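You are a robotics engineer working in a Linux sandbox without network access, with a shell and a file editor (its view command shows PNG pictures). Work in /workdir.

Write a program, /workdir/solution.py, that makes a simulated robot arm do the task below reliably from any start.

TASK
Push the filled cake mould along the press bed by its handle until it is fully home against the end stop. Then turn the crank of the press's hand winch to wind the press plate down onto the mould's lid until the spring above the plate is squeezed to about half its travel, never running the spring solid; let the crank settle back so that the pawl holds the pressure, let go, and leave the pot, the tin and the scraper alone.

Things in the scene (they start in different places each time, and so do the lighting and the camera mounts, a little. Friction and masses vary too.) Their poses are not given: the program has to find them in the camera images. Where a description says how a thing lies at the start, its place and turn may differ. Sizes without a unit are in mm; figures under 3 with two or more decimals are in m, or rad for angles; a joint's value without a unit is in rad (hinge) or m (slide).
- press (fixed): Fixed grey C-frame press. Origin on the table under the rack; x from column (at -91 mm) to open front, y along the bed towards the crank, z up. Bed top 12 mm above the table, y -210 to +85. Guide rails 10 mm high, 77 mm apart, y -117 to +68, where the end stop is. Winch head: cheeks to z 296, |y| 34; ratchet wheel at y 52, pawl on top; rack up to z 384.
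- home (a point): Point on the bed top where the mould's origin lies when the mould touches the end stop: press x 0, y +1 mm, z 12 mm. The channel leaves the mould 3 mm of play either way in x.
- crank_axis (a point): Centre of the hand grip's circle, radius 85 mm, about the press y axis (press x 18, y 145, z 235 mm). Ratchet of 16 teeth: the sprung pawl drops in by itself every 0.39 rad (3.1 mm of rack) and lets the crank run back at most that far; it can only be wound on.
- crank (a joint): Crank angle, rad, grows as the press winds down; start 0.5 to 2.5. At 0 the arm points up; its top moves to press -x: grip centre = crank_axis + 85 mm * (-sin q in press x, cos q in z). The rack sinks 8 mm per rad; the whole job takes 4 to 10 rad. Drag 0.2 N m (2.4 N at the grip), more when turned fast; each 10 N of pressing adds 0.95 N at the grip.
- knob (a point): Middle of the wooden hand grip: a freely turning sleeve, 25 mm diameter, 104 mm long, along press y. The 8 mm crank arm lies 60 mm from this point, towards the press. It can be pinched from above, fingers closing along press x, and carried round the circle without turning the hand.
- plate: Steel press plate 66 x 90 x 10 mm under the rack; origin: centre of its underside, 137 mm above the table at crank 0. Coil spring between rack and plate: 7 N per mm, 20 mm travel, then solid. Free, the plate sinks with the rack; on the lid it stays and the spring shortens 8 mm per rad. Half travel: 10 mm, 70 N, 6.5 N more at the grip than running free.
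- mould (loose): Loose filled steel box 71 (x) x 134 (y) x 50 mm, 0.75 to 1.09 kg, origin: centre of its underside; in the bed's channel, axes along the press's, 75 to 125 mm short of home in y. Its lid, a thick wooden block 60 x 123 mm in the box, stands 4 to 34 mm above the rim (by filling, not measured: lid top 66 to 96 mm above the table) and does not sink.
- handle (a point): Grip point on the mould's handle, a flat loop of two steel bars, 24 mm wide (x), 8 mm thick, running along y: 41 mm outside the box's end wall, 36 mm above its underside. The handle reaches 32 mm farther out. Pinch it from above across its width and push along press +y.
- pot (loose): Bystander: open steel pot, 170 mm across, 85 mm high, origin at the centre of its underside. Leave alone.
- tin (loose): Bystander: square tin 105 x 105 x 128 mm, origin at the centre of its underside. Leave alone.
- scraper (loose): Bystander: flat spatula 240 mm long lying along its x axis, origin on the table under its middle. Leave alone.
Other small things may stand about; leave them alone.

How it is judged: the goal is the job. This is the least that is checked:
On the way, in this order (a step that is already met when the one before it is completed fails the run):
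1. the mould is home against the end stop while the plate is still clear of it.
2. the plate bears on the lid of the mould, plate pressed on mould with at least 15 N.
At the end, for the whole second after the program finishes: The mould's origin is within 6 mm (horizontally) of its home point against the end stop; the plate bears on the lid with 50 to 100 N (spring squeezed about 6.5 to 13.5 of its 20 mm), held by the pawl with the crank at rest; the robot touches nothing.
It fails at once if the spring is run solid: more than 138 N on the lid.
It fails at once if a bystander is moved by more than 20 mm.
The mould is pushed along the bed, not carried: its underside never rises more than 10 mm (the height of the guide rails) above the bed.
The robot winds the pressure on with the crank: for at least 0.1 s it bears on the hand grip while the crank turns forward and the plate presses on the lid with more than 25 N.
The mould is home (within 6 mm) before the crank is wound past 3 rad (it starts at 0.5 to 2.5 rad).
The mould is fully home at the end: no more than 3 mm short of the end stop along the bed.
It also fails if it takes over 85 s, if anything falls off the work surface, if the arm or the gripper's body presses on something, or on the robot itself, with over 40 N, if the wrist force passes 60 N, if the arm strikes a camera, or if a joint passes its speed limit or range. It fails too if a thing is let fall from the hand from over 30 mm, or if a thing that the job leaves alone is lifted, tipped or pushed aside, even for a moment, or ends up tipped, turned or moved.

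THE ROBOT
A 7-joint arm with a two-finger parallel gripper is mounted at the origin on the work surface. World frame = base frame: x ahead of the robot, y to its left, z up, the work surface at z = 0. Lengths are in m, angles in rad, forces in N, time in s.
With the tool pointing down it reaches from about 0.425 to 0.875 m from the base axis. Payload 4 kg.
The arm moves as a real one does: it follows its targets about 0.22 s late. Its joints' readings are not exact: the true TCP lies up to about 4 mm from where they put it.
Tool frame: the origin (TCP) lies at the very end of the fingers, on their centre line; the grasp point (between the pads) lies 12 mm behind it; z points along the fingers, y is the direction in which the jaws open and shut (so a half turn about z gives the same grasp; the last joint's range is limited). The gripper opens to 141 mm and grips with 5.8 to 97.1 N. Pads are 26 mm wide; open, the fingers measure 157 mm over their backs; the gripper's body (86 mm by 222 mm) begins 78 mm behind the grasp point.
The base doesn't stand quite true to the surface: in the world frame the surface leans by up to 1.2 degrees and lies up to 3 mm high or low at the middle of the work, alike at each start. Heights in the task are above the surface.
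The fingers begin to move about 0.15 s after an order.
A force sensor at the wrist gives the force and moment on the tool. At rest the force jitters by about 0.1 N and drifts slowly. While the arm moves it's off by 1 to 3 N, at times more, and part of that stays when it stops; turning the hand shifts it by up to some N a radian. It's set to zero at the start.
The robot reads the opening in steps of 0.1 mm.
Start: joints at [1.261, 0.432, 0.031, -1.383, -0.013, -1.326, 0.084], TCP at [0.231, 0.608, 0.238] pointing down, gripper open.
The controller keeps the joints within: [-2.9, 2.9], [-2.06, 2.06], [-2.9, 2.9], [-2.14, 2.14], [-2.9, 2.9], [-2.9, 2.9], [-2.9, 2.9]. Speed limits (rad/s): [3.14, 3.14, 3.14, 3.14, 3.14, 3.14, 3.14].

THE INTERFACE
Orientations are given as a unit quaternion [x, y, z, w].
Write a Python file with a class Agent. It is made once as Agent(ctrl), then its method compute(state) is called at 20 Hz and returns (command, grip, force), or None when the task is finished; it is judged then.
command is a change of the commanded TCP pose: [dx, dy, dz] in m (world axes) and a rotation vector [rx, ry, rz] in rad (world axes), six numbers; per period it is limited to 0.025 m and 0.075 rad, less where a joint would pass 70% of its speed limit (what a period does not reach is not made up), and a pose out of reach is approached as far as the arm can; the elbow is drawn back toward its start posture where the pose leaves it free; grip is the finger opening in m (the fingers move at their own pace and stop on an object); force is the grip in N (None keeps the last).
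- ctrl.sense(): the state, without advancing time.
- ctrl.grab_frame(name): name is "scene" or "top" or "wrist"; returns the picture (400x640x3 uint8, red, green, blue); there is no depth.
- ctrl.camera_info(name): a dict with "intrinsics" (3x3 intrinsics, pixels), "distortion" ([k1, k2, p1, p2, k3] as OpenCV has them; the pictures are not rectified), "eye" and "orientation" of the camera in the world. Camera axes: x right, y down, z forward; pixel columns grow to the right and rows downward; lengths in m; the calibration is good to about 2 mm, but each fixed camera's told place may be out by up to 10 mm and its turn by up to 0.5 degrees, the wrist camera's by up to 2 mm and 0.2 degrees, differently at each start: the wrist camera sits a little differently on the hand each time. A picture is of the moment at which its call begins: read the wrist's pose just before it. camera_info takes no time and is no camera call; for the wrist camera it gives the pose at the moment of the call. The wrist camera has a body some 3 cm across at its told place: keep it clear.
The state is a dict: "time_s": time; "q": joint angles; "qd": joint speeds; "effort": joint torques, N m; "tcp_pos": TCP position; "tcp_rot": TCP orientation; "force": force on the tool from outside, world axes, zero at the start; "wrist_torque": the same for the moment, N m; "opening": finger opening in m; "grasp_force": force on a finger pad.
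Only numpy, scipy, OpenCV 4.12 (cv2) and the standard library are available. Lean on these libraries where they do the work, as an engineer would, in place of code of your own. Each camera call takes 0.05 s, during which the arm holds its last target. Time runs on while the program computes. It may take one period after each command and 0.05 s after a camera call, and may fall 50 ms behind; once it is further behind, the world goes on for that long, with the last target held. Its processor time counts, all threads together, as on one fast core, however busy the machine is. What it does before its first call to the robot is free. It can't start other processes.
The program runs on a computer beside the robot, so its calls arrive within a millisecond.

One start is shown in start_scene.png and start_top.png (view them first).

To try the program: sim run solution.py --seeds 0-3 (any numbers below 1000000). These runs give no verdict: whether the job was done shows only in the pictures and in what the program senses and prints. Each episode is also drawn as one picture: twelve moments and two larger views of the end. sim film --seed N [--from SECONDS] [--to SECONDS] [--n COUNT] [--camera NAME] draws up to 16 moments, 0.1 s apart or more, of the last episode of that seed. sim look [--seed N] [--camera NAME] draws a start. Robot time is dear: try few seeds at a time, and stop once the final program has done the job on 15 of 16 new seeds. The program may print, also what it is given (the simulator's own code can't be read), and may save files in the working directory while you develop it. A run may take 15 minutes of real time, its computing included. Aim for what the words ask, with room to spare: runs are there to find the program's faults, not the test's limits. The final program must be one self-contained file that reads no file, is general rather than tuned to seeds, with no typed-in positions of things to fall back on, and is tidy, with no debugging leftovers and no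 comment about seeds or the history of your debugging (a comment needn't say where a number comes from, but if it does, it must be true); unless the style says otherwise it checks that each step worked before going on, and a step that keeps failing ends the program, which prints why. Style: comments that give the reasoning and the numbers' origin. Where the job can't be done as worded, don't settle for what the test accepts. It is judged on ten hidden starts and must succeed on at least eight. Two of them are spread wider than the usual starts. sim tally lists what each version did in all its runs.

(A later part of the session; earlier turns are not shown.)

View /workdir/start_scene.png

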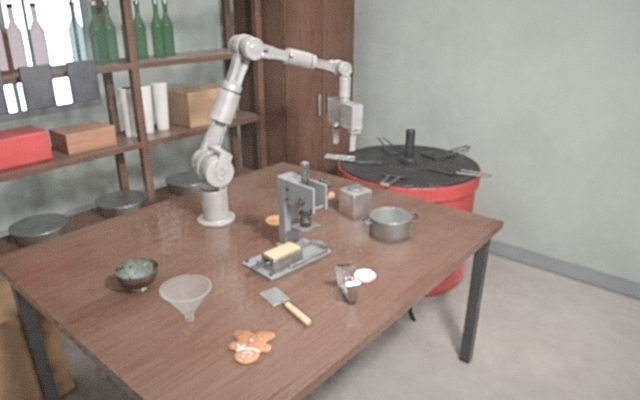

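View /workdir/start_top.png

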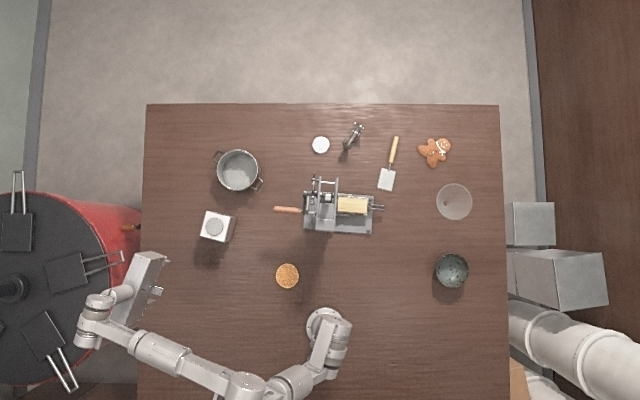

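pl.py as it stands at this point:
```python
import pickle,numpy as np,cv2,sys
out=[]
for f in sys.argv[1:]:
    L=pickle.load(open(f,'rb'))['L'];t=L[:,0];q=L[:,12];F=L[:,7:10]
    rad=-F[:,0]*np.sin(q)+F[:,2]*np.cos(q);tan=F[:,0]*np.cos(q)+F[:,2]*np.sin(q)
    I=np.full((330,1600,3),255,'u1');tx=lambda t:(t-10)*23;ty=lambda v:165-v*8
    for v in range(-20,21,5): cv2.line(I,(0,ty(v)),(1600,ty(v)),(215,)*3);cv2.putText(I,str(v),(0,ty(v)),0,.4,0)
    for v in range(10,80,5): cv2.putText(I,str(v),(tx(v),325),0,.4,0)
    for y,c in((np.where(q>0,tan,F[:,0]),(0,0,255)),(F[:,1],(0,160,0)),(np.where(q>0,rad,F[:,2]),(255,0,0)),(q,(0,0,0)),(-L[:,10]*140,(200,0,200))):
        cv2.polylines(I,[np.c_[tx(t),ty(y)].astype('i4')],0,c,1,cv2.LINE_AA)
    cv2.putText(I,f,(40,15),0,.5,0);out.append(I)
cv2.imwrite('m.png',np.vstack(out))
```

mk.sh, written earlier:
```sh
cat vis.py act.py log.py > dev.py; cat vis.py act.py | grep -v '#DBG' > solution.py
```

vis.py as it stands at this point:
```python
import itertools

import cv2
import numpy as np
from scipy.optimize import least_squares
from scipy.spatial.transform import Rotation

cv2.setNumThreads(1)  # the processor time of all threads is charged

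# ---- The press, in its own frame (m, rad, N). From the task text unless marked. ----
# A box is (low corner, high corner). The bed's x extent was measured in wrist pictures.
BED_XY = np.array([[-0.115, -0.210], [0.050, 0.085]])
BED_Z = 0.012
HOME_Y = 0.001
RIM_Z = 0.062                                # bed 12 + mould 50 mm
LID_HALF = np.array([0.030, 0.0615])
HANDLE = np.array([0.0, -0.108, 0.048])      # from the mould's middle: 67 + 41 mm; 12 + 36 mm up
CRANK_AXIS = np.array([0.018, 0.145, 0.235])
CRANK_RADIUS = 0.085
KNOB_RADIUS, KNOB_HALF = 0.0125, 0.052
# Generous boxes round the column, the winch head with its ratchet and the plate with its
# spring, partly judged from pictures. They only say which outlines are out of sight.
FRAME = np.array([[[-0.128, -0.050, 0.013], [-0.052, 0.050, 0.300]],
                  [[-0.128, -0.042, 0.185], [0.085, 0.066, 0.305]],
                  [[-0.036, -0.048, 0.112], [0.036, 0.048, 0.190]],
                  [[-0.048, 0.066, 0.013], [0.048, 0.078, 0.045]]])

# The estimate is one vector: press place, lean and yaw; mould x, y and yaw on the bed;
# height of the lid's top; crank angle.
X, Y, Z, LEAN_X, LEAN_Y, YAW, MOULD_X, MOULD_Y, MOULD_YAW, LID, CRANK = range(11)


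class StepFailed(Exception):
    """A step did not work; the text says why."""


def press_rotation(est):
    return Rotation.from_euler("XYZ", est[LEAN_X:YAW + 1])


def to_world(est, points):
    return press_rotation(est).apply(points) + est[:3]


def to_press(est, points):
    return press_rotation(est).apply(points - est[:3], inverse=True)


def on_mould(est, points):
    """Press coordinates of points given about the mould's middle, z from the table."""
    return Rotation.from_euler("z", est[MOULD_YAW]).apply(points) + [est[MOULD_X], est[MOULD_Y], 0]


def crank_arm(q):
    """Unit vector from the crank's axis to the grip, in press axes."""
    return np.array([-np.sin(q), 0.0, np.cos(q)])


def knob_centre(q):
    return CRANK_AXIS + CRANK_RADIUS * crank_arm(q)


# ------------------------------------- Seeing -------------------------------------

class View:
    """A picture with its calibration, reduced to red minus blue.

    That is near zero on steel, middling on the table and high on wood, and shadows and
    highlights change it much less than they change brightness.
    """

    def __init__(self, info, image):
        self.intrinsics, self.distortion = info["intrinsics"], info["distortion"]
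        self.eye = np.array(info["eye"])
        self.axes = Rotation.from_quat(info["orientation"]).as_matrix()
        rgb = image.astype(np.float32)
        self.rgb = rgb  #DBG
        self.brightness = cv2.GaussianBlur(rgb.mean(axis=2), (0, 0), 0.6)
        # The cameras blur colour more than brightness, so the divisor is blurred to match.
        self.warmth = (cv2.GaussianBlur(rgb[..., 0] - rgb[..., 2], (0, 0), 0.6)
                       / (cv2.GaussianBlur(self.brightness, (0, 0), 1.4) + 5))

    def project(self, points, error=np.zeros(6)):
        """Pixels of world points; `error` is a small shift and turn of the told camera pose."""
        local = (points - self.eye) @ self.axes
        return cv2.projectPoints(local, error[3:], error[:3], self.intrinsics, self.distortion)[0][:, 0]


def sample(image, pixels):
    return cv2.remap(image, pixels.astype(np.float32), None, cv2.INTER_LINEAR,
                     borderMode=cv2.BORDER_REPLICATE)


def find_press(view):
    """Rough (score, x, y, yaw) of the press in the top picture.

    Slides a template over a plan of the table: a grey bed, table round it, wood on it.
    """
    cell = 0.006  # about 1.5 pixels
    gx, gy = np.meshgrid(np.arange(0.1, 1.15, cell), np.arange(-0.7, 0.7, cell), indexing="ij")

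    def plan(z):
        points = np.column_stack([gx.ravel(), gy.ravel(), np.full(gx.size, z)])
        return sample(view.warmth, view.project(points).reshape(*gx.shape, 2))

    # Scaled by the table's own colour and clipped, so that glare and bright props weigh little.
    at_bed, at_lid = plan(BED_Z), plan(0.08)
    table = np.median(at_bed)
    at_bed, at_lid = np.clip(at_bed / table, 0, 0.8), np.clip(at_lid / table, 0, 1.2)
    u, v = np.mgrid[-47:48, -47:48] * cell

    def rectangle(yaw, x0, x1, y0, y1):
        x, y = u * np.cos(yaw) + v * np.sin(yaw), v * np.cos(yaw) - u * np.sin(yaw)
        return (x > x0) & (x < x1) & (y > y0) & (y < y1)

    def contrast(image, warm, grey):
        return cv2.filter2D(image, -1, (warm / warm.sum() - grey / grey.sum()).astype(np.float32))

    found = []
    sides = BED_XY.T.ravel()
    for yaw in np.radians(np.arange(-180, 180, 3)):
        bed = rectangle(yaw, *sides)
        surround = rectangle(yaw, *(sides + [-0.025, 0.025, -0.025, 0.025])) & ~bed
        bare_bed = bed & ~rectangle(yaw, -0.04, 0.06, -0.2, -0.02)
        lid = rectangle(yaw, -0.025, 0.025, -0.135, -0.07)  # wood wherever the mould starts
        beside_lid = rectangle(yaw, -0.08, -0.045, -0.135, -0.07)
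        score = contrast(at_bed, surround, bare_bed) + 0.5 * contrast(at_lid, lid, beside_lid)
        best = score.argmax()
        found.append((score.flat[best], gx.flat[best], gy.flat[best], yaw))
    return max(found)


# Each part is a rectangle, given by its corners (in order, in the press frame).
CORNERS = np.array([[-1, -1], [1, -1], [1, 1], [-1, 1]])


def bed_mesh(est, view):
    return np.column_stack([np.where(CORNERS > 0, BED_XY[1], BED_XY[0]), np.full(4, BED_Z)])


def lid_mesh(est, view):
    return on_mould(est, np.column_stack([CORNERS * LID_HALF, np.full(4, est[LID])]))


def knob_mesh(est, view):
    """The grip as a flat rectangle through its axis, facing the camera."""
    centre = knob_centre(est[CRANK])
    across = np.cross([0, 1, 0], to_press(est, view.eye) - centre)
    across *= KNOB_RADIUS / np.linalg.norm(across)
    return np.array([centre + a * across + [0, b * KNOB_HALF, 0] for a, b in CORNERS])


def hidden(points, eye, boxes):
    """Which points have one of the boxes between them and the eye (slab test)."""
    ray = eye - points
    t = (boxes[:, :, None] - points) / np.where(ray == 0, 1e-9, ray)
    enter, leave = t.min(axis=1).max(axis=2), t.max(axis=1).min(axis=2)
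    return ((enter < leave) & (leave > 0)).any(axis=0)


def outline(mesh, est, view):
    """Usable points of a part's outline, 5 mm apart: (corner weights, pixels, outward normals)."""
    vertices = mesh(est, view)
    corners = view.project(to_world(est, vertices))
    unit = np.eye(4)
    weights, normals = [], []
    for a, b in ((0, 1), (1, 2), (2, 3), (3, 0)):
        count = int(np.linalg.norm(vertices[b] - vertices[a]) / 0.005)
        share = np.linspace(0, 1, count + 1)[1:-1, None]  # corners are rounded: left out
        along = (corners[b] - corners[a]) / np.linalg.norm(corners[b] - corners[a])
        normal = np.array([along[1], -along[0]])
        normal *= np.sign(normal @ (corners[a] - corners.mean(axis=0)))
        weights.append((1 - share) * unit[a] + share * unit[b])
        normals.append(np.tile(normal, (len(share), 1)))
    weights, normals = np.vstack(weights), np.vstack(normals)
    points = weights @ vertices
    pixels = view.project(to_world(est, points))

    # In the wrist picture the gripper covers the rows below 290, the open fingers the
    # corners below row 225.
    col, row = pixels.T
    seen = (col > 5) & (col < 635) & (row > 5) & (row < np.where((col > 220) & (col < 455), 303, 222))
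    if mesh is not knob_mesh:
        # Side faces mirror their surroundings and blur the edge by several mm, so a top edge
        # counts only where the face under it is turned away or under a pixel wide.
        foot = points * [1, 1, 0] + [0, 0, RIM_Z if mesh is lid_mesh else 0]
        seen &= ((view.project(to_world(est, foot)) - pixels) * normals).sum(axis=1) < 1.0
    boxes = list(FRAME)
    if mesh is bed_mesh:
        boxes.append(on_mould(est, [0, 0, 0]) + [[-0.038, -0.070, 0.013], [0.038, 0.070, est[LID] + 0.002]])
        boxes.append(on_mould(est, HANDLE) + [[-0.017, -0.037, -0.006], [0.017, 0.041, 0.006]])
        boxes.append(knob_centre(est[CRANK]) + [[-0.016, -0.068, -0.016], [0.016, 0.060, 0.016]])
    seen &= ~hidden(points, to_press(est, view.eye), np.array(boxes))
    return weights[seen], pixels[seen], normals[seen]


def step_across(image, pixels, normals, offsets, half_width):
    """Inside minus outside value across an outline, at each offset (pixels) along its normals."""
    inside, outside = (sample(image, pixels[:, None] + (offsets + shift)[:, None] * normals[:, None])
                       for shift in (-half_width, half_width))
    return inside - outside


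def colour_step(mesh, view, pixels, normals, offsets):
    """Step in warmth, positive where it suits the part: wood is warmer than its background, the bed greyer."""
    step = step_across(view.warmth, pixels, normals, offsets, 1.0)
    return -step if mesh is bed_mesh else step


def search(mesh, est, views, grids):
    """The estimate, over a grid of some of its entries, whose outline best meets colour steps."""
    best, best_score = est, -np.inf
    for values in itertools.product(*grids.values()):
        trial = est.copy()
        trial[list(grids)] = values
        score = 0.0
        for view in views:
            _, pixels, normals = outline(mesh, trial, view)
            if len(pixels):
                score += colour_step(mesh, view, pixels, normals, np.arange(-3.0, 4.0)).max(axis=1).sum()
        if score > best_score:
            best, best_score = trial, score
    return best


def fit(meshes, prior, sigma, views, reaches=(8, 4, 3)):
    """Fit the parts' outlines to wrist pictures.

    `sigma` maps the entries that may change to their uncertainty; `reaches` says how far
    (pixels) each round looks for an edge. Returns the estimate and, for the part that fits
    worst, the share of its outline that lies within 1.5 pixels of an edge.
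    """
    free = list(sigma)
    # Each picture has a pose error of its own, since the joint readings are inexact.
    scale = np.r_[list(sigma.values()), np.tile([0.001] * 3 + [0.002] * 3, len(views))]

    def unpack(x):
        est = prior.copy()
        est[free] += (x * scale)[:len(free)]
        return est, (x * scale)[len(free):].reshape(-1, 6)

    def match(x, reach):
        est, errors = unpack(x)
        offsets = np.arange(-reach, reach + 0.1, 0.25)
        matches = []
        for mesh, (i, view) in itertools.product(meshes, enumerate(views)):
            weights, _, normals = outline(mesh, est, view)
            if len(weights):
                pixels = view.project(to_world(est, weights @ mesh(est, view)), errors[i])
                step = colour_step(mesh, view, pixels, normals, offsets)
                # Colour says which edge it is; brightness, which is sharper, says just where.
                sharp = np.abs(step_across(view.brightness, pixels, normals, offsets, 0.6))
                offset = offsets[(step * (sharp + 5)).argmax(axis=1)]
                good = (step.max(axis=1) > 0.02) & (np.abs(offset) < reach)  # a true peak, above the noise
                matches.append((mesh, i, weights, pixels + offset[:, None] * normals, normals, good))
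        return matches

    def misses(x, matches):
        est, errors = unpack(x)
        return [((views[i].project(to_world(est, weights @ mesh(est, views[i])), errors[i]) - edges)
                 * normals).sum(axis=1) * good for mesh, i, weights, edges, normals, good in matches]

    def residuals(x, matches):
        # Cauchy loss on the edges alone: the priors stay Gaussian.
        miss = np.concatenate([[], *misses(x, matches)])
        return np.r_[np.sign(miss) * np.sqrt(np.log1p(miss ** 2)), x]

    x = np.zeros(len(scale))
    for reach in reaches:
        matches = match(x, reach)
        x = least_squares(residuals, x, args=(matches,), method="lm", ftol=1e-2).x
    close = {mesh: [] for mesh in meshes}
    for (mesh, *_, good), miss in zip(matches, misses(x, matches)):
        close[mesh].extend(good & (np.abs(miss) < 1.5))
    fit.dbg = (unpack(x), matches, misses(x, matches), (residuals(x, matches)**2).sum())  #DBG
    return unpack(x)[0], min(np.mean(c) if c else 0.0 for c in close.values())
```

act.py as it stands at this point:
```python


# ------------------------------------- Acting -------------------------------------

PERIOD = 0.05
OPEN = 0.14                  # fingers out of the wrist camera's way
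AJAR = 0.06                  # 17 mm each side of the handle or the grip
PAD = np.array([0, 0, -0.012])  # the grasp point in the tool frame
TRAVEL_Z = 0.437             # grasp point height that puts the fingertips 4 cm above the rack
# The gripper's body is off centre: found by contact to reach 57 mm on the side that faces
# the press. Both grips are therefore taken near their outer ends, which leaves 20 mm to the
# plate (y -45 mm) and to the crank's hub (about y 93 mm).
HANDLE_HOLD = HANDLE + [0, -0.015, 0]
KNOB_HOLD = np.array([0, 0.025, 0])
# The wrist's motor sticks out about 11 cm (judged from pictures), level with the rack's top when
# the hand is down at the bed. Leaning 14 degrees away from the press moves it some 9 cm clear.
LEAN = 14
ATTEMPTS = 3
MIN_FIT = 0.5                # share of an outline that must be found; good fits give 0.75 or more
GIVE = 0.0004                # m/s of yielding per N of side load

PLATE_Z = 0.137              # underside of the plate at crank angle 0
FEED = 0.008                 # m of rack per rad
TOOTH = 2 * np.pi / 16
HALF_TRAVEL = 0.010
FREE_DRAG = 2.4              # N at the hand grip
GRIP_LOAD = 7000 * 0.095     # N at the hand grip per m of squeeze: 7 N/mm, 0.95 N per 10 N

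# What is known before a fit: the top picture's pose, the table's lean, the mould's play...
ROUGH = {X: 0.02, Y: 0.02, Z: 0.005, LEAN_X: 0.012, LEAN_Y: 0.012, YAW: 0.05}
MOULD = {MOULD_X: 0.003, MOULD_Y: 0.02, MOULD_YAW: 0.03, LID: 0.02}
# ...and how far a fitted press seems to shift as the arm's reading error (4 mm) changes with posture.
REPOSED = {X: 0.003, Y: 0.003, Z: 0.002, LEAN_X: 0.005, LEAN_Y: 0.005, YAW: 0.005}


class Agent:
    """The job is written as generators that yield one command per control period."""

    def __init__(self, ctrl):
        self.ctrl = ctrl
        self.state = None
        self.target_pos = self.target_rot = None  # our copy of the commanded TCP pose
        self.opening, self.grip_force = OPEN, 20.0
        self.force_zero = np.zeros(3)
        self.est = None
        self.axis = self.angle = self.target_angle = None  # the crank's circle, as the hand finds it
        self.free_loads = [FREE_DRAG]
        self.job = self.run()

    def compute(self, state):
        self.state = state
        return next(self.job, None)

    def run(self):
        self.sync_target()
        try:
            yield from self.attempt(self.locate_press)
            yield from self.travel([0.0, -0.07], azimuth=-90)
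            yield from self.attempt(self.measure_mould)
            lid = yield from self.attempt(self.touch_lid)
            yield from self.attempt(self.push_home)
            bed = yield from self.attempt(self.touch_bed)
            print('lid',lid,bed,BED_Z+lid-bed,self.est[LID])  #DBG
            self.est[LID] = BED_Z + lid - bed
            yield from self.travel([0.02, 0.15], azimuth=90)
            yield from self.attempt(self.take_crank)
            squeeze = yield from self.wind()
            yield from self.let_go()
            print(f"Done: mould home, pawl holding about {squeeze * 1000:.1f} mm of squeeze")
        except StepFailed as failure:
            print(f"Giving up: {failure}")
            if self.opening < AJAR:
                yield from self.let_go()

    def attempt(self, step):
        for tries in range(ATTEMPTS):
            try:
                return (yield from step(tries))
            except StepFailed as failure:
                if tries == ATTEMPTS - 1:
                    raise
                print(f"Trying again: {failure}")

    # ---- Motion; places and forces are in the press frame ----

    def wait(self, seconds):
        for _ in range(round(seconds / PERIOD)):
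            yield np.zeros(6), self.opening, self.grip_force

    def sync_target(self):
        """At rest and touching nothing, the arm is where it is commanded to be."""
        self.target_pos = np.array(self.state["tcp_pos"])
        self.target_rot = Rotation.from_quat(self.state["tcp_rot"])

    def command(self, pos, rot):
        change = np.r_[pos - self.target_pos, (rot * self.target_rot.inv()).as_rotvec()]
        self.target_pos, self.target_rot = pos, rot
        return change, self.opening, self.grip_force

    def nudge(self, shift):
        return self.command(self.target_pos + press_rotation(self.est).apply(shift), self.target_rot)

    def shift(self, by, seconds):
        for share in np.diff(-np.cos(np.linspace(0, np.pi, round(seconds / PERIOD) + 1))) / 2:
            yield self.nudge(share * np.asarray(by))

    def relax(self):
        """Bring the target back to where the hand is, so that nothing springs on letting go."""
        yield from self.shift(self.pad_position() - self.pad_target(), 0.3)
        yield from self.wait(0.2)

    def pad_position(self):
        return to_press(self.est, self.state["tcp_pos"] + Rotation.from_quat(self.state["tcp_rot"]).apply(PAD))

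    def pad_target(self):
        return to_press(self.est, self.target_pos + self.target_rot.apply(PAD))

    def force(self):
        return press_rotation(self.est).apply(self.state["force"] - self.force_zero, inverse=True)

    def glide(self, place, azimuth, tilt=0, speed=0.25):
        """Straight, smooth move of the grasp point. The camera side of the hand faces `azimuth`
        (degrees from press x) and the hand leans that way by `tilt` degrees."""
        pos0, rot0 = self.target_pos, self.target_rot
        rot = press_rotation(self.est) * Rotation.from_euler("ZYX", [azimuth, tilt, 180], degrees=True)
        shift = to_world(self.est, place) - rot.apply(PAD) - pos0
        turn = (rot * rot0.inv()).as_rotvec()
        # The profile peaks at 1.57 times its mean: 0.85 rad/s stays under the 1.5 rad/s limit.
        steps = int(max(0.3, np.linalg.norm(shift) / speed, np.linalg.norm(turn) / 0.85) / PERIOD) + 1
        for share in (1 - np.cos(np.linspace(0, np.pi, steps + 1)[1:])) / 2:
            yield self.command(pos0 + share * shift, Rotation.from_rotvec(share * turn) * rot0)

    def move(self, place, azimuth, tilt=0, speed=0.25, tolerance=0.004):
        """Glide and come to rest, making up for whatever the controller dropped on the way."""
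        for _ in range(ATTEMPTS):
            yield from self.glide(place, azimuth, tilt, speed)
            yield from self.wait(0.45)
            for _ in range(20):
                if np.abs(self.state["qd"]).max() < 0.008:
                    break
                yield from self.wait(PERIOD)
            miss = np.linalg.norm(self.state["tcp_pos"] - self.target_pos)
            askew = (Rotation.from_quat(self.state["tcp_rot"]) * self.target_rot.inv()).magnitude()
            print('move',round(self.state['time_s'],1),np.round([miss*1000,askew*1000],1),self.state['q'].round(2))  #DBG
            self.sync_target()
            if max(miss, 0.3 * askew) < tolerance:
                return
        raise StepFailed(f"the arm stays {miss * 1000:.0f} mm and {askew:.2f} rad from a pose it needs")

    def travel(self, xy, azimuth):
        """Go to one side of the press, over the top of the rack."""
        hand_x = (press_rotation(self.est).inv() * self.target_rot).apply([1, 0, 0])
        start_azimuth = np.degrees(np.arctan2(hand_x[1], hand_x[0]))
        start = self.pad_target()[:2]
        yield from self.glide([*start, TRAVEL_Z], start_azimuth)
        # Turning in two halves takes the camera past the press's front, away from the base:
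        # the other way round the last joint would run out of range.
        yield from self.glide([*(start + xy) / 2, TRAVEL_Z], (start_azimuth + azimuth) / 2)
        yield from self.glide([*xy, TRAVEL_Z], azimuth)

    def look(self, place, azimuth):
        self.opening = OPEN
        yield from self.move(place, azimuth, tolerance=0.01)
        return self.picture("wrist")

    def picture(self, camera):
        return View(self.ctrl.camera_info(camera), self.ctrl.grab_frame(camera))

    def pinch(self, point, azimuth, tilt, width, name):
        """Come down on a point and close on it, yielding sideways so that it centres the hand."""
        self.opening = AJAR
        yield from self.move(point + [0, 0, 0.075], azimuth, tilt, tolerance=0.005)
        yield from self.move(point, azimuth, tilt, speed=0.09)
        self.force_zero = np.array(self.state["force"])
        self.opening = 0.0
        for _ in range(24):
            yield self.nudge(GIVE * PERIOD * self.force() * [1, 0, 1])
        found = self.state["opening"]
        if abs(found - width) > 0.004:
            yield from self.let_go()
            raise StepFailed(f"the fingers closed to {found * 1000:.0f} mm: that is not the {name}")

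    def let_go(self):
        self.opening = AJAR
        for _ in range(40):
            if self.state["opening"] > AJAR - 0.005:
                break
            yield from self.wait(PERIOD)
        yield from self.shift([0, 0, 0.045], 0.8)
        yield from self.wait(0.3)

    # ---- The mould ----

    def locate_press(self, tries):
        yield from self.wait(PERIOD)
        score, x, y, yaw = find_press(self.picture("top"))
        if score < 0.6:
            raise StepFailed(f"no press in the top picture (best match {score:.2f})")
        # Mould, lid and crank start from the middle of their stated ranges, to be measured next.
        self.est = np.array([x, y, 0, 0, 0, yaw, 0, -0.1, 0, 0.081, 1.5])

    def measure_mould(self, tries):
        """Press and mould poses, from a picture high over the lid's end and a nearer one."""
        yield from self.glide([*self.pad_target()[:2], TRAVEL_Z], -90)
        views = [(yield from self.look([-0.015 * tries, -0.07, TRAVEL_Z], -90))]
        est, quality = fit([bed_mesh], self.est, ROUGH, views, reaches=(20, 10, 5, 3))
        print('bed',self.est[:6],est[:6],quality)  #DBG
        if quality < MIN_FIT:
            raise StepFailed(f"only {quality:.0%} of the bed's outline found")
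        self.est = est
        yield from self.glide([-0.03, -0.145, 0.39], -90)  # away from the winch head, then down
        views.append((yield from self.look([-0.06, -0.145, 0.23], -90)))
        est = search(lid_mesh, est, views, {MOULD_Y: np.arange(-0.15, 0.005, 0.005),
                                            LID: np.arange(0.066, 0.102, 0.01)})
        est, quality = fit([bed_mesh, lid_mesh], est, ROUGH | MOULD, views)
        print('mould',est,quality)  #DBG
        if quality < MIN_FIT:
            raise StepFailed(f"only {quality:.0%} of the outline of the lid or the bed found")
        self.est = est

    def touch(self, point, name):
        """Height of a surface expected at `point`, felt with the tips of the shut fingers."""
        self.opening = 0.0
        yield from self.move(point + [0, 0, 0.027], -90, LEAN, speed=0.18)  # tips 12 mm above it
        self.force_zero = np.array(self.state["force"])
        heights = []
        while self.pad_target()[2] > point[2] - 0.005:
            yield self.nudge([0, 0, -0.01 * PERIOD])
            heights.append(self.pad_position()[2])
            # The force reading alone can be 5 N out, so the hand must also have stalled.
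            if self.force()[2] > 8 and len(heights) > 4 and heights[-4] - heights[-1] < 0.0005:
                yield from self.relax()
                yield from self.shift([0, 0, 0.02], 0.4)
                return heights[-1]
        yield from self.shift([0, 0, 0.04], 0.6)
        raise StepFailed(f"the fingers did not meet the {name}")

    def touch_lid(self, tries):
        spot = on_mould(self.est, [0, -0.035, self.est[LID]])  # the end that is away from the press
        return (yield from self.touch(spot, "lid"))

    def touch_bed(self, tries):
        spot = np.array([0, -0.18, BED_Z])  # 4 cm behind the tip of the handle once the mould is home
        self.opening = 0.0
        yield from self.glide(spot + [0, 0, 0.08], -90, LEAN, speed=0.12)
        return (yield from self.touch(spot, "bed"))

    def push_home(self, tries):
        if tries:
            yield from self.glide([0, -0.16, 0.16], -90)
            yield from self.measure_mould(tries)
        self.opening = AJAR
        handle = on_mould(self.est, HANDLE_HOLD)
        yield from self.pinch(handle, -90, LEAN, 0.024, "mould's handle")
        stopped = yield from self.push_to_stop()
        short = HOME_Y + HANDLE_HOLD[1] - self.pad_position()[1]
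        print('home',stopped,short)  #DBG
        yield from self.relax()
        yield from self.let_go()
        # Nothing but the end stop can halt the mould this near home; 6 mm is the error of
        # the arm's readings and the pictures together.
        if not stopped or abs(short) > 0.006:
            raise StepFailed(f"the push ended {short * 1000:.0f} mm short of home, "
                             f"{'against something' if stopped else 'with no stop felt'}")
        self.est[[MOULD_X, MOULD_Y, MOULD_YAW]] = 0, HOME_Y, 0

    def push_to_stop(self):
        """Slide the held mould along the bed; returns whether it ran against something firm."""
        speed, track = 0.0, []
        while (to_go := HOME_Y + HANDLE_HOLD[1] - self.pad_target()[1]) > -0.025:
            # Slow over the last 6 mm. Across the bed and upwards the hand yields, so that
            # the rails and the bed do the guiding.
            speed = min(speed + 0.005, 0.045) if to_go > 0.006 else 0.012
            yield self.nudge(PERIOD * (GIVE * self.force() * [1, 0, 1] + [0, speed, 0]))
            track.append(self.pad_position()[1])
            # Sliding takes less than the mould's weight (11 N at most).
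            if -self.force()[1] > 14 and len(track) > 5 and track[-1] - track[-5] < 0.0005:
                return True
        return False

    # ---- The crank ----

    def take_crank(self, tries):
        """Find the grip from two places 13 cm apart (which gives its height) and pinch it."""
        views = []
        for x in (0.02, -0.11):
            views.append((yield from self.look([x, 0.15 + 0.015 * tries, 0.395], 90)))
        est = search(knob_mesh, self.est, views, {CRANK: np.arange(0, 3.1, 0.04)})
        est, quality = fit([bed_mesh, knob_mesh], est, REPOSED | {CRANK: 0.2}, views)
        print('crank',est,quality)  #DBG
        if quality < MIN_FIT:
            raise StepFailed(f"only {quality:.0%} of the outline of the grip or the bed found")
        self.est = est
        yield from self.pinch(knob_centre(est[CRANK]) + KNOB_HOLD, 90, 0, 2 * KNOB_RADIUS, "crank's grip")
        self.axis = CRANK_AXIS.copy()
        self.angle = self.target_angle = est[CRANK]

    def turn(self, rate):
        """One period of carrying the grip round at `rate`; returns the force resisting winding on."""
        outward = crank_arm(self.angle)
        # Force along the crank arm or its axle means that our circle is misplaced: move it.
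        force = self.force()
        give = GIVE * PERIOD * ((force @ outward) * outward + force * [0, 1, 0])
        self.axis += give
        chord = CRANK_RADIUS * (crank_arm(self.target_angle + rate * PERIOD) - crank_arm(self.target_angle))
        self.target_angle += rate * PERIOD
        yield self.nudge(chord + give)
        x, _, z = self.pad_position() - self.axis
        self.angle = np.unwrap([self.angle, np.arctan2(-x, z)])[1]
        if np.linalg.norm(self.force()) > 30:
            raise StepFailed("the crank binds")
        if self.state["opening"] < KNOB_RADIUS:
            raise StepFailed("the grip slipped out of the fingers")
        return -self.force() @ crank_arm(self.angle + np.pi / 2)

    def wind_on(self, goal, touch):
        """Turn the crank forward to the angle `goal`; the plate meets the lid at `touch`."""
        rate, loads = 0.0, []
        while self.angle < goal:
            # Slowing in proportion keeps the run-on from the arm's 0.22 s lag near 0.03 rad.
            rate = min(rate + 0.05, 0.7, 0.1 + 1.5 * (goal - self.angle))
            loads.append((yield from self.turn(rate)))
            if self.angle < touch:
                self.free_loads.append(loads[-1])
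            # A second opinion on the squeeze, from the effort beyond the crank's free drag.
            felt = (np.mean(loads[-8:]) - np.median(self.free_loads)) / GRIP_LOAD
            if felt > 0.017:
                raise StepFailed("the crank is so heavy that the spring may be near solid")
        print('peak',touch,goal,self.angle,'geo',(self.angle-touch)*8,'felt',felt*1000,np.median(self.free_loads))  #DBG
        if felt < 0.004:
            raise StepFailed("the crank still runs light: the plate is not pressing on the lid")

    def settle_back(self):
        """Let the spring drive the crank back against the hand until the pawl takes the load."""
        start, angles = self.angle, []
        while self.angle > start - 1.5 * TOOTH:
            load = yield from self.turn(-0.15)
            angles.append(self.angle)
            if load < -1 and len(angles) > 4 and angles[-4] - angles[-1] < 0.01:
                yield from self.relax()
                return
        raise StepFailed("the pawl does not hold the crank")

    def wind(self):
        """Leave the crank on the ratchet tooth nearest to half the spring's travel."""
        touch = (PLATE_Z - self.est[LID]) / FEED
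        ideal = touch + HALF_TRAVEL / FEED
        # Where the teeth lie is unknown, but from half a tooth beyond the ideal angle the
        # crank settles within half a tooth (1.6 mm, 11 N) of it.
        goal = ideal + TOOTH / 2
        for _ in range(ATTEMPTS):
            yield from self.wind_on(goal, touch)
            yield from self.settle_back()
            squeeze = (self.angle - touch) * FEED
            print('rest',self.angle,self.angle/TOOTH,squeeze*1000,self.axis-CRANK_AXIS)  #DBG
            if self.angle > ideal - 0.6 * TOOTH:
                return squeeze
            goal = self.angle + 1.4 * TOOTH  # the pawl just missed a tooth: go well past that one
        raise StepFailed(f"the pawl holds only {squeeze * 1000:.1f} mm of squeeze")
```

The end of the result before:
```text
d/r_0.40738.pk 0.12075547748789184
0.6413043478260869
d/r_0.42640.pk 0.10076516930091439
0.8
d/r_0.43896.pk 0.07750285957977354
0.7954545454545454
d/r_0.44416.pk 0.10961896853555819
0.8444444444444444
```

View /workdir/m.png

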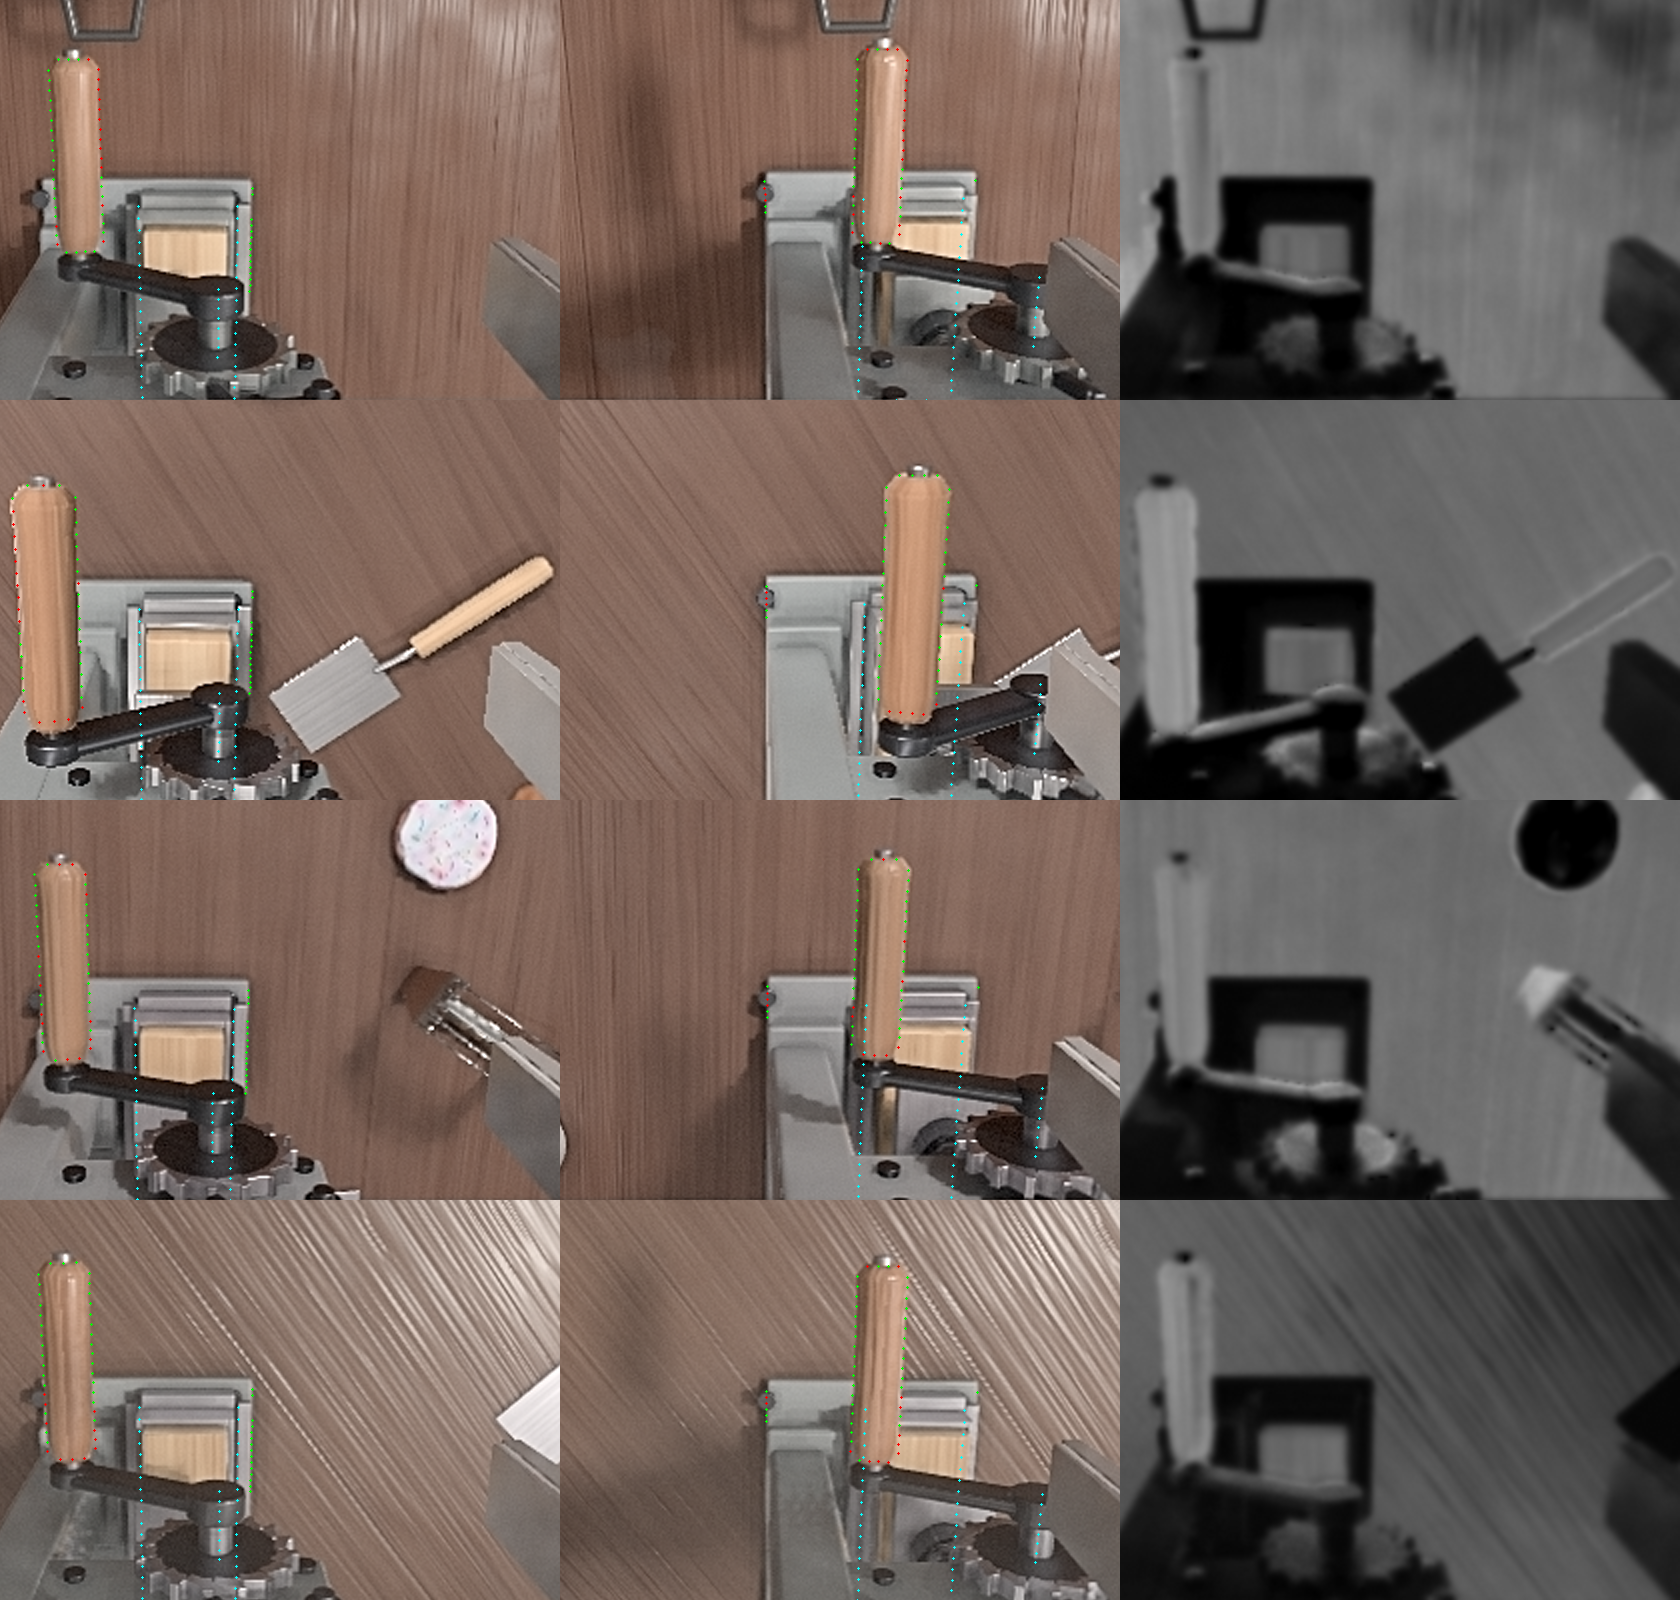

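```bash
cd /workdir; python3 - <<'E'
def rep(a,b):
    global s
    assert a in s,a
    s=s.replace(a,b)
s=open('vis.py').read()
s='''"""Push the cake mould home, then wind the press down to half its spring's travel.

1. The top camera gives the press's rough pose; outlines in wrist pictures refine it and
   give the mould's place and the crank's angle.
2. The fingertips touch the lid and, after the push, the bed at nearly the same place. The
   difference is the lid's height, with the arm's 4 mm reading error cancelled. Pictures
   give it only to about 3 mm, which is 21 N of pressing.
3. The mould is pushed by its handle until the end stop is felt.
4. The lid's height says at which crank angle the plate meets it. The crank is wound just
   past the best ratchet tooth, with its effort as a cross-check, and let back onto the pawl.
"""
'''+s
a=s.index('    """A picture with its cal');b=s.index("    def __init__(self, info")
s=s[:a]+'''    """A picture with its calibration.

    `chroma` is red minus blue: near zero on steel, middling on the table, high on wood.
    `warmth` is chroma over brightness, which shadows hardly change.
    """

'''+s[b:]
rep('''        # The cameras blur colour more than brightness, so the divisor is blurred to match.
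        self.warmth = (cv2.GaussianBlur(rgb[..., 0] - rgb[..., 2], (0, 0), 0.6)
                       / (cv2.GaussianBlur(self.brightness, (0, 0), 1.4) + 5))
''','''        self.chroma = cv2.GaussianBlur(rgb[..., 0] - rgb[..., 2], (0, 0), 0.6)
        # The cameras blur colour more than brightness, so the divisor is blurred to match.
        self.warmth = self.chroma / (cv2.GaussianBlur(self.brightness, (0, 0), 1.4) + 5)
        self.chroma /= self.brightness.mean()  # the same scale as warmth
''')
rep('''    """Step in warmth, positive where it suits the part: wood is warmer than its background, the bed greyer."""
    step = step_across(view.warmth, pixels''','''    """Step in colour, positive where it suits the part: wood is the warmer side, the bed the greyer."""
    # In some light the grip has the table's hue, but being brighter it has more chroma.
    step = step_across(view.chroma if mesh is knob_mesh else view.warmth, pixels''')
rep('''Returns the estimate and, for the part that fits
    worst, the share of its outline that lies within 1.5 pixels of an edge.''','''Returns the estimate and the share of the last
    part's outline that lies within 1.5 pixels of an edge.''')
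a=s.index("    close = {mesh");b=s.index("    fit.dbg")
s=s[:a]+'''    close = np.concatenate([[], *(good & (np.abs(miss) < 1.5) for (mesh, *_, good), miss
                                  in zip(matches, misses(x, matches)) if mesh is meshes[-1])])
'''+s[b:]
rep("min(np.mean(c) if c else 0.0 for c in close.values())","close.sum() / max(len(close), 1)")
rep("# A box is (low corner, high corner). The bed's x extent was measured in wrist pictures.\n","")
rep("[0.050, 0.085]])","[0.050, 0.085]])  # low, high corner; x measured in wrist pictures")
rep('''# Generous boxes round the column, the winch head with its ratchet and the plate with its
# spring, partly judged from pictures. They only say which outlines are out of sight.''','''# Generous boxes (low, high corner) round the column, the winch head, the plate with its spring
# and the end stop, partly judged from pictures. They only say which outlines are out of sight.''')
rep('''gripper covers the rows below 290, the open fingers the
    # corners below row 225.''','''gripper's body begins at row 313, and the open fingers reach
    # up to row 230, leaving columns 210 to 465 free between them.''')
rep('''    # Each picture has a pose error of its own, since the joint readings are inexact.''','''    # Each picture is allowed a pose error of its own (1 mm, 2 mrad): joint readings are inexact.''')
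ren=lambda s:s.replace("bed_mesh","bed_top").replace("lid_mesh","lid_top").replace("knob_mesh","knob_face").replace("meshes","parts").replace("mesh","part")
open('vis.py','w').write(ren(s))

s=open('act.py').read()
rep("TOOTH = 2 * np.pi / 16\n","TOOTH = 2 * np.pi / 16\nTOOTH_PHASE = 0.10           # the pawl holds at this angle plus whole teeth (measured with the hand)\n")
rep("GIVE = 0.0004                # m/s of yielding per N of side load","GIVE = 0.0004                # m/s of yielding per N of side load; low, because the arm lags 0.22 s")
rep("good fits give 0.75 or more","good fits give about 0.8")
rep("self.opening, self.grip_force = OPEN, 20.0","self.opening = OPEN")
s=s.replace("self.grip_force","PINCH_FORCE")
rep("PAD = np","PINCH_FORCE = 20.0           # about twice the greatest effort that the crank needs\nPAD = np")
rep('''        # The profile peaks at 1.57 times its mean: 0.85 rad/s stays under the 1.5 rad/s limit.
        steps = int(max(0.3, np.linalg.norm(shift) / speed, np.linalg.norm(turn) / 0.85) / PERIOD) + 1
''','''        # The cosine profile peaks at 1.57 times its mean, so 0.85 rad/s stays under the command
        # limit of 1.5 rad/s; the square root keeps its acceleration under 0.8 m/s^2.
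        distance = np.linalg.norm(shift)
        steps = int(max(2.5 * np.sqrt(distance), distance / speed, np.linalg.norm(turn) / 0.85) / PERIOD) + 1
''')
rep("if max(miss, 0.3 * askew) < tolerance:","if max(miss, 0.3 * askew) < tolerance:  # a turn counts by how far it moves the wrist")
rep("        if score < 0.6:","        if score < 0.6:  # the press scores about 1.1")
rep("        self.axis = self.angle = self.target_angle = None  # the crank's circle, as the hand finds it\n","        self.angle = self.target_angle = None     # of the crank: measured and commanded\n        self.track = []                           # where the hand has carried the grip\n")
rep("        self.axis = CRANK_AXIS.copy()\n","")
rep("        self.axis += give\n","")
rep("our circle is misplaced: move it.","the hand is off the circle: yield to it.")
rep('''        x, _, z = self.pad_position() - self.axis
        self.angle = np.unwrap([self.angle, np.arctan2(-x, z)])[1]
''','''        self.measure_angle()
''')
rep('''    def turn(self''','''    def measure_angle(self):
        """Update the crank's angle, about the centre of the circle that the hand has really followed."""
        self.track.append((self.pad_position() - CRANK_AXIS)[[0, 2]])
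        radii = np.linalg.norm(self.track, axis=1)
        # A small offset of the centre changes each radius by its part along that radius. The two
        # extra rows keep the centre where the pictures put it while the arc is still short.
        centre = np.linalg.lstsq(np.vstack([self.track / radii[:, None], np.eye(2)]),
                                 np.r_[radii - CRANK_RADIUS, 0, 0], rcond=None)[0]
        x, z = self.track[-1] - centre
        self.angle = np.unwrap([self.angle, np.arctan2(-x, z)])[1]

    def turn(self''')
rep("self.turn(-0.15)","self.turn(-0.07)  # slowly: the arm runs on after the pawl catches")
rep("angles[-4] - angles[-1] < 0.01:","angles[-4] - angles[-1] < 0.005:  # pulling, stalled")
rep("            if felt > 0.017:","            if felt > 0.016:  # solid is 20 mm; the goal is never beyond 13 mm")
rep('''        # Where the teeth lie is unknown, but from half a tooth beyond the ideal angle the
        # crank settles within half a tooth (1.6 mm, 11 N) of it.
        goal = ideal + TOOTH / 2
''','''        # The nearest tooth is within 1.6 mm (11 N) of the ideal. Going 0.4 of a tooth past it
        # lets the pawl drop fully in, well short of the next one.
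        goal = TOOTH_PHASE + (round((ideal - TOOTH_PHASE) / TOOTH) + 0.4) * TOOTH
''')
rep("ideal - 0.6 * TOOTH","ideal - 0.7 * TOOTH")
rep("  # solid is 20 mm; the goal is never beyond 13 mm","  # solid is 20 mm; the goal is never beyond 13 mm")
rep("the pawl just missed a tooth: go well past that one","the pawl missed that tooth: go past the next from here")
rep("self.angle/TOOTH,squeeze*1000,self.axis-CRANK_AXIS","self.angle%TOOTH,squeeze*1000")
rep("        if np.linalg.norm(self.force()) > 30:","        if np.linalg.norm(self.force()) > 35:  # winding takes 11 N; the wrist's limit is 60 N")
rep('''# Nothing but the end stop can halt the mould this near home; 6 mm is the error of
        # the arm's readings and the pictures together.''','''# Nothing but the end stop can halt the mould this near home; 8 mm allows for the
        # errors of the arm's readings (4 mm), the camera's mount and the outline fit.''')
rep("abs(short) > 0.006","abs(short) > 0.008")
rep("        self.opening = AJAR\n        handle","        handle")
rep("            print('move'","            if miss>.005: print('move'")
rep("        print('bed',self.est[:6],est[:6],quality)  #DBG\n","        print('bed',(self.est-est)[:6],quality)  #DBG\n")
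open('act.py','w').write(ren(s))
E
sh mk.sh; rm d/r_*; time sim run dev.py --seeds 100-103; python3 pl.py d/r_*
```

View /workdir/m.png

```text
seed 100: stopped at 0.10 s: the program stopped with an error, or used up its computing time (0.1 s)
  peaks (forces smoothed over 0.04 s; joint_speed as a share of its limit): {'wrist_N': 0.1, 'joint_speed': 0.0}
  printed:
    Traceback (most recent call last):
      File "/workdir/dev.py", line 668, in compute
        r=super().compute(st)
      File "/workdir/dev.py", line 342, in compute
        return next(self.job, None)
      File "/workdir/dev.py", line 347, in run
        yield from self.attempt(self.locate_press)
      File "/workdir/dev.py", line 368, in attempt
        return (yield from step(tries))
                ^^^^^^^^^^^^^^^^^^^^^^
      File "/workdir/dev.py", line 488, in locate_press
        score, x, y, yaw = find_press(self.picture("top"))
                           ~~~~~~~~~~^^^^^^^^^^^^^^^^^^^^^
      File "/workdir/dev.py", line 111, in find_press
        gx, gy = np.partgrid(np.arange(0.1, 1.15, cell), np.arange(-0.7, 0.7, cell), indexing="ij")
                 ^^^^^^^^^^^
    AttributeError: module 'numpy' has no attribute 'partgrid'
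seed 101: stopped at 0.10 s: the program stopped with an error, or used up its computing time (0.1 s)
  peaks (forces smoothed over 0.04 s; joint_speed as a share of its limit): {'wrist_N': 0.1, 'joint_speed': 0.0}
  printed:
    Traceback (most recent call last):
      File "/workdir/dev.py", line 668, in compute
        r=super().compute(st)
      File "/workdir/dev.py", line 342, in compute
        return next(self.job, None)
      File "/workdir/dev.py", line 347, in run
        yield from self.attempt(self.locate_press)
      File "/workdir/dev.py", line 368, in attempt
        return (yield from step(tries))
                ^^^^^^^^^^^^^^^^^^^^^^
      File "/workdir/dev.py", line 488, in locate_press
        score, x, y, yaw = find_press(self.picture("top"))
                           ~~~~~~~~~~^^^^^^^^^^^^^^^^^^^^^
      File "/workdir/dev.py", line 111, in find_press
        gx, gy = np.partgrid(np.arange(0.1, 1.15, cell), np.arange(-0.7, 0.7, cell), indexing="ij")
                 ^^^^^^^^^^^
    AttributeError: module 'numpy' has no attribute 'partgrid'
seed 102: stopped at 0.10 s: the program stopped with an error, or used up its computing time (0.1 s)
  peaks (forces smoothed over 0.04 s; joint_speed as a share of its limit): {'wrist_N': 0.1, 'joint_speed': 0.0}
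  printed:
    Traceback (most recent call last):
      File "/workdir/dev.py", line 668, in compute
        r=super().compute(st)
      File "/workdir/dev.py", line 342, in compute
        return next(self.job, None)
      File "/workdir/dev.py", line 347, in run
        yield from self.attempt(self.locate_press)
      File "/workdir/dev.py", line 368, in attempt
        return (yield from step(tries))
                ^^^^^^^^^^^^^^^^^^^^^^
      File "/workdir/dev.py", line 488, in locate_press
        score, x, y, yaw = find_press(self.picture("top"))
                           ~~~~~~~~~~^^^^^^^^^^^^^^^^^^^^^
      File "/workdir/dev.py", line 111, in find_press
        gx, gy = np.partgrid(np.arange(0.1, 1.15, cell), np.arange(-0.7, 0.7, cell), indexing="ij")
                 ^^^^^^^^^^^
    AttributeError: module 'numpy' has no attribute 'partgrid'
seed 103: stopped at 0.10 s: the program stopped with an error, or used up its computing time (0.1 s)
  peaks (forces smoothed over 0.04 s; joint_speed as a share of its limit): {'wrist_N': 0.1, 'joint_speed': 0.0}
  printed:
    Traceback (most recent call last):
      File "/workdir/dev.py", line 668, in compute
        r=super().compute(st)
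      File "/workdir/dev.py", line 342, in compute
        return next(self.job, None)
      File "/workdir/dev.py", line 347, in run
        yield from self.attempt(self.locate_press)
      File "/workdir/dev.py", line 368, in attempt
        return (yield from step(tries))
                ^^^^^^^^^^^^^^^^^^^^^^
      File "/workdir/dev.py", line 488, in locate_press
        score, x, y, yaw = find_press(self.picture("top"))
                           ~~~~~~~~~~^^^^^^^^^^^^^^^^^^^^^
      File "/workdir/dev.py", line 111, in find_press
        gx, gy = np.partgrid(np.arange(0.1, 1.15, cell), np.arange(-0.7, 0.7, cell), indexing="ij")
                 ^^^^^^^^^^^
    AttributeError: module 'numpy' has no attribute 'partgrid'
4 run

real	0m6.798s
user	0m0.062s
sys	0m0.016s
Traceback (most recent call last):
  File "/workdir/pl.py", line 4, in <module>
    L=pickle.load(open(f,'rb'))['L'];t=L[:,0];q=L[:,12];F=L[:,7:10]
                  ~~~~^^^^^^^^
FileNotFoundError: [Errno 2] No such file or directory: 'd/r_*'
```

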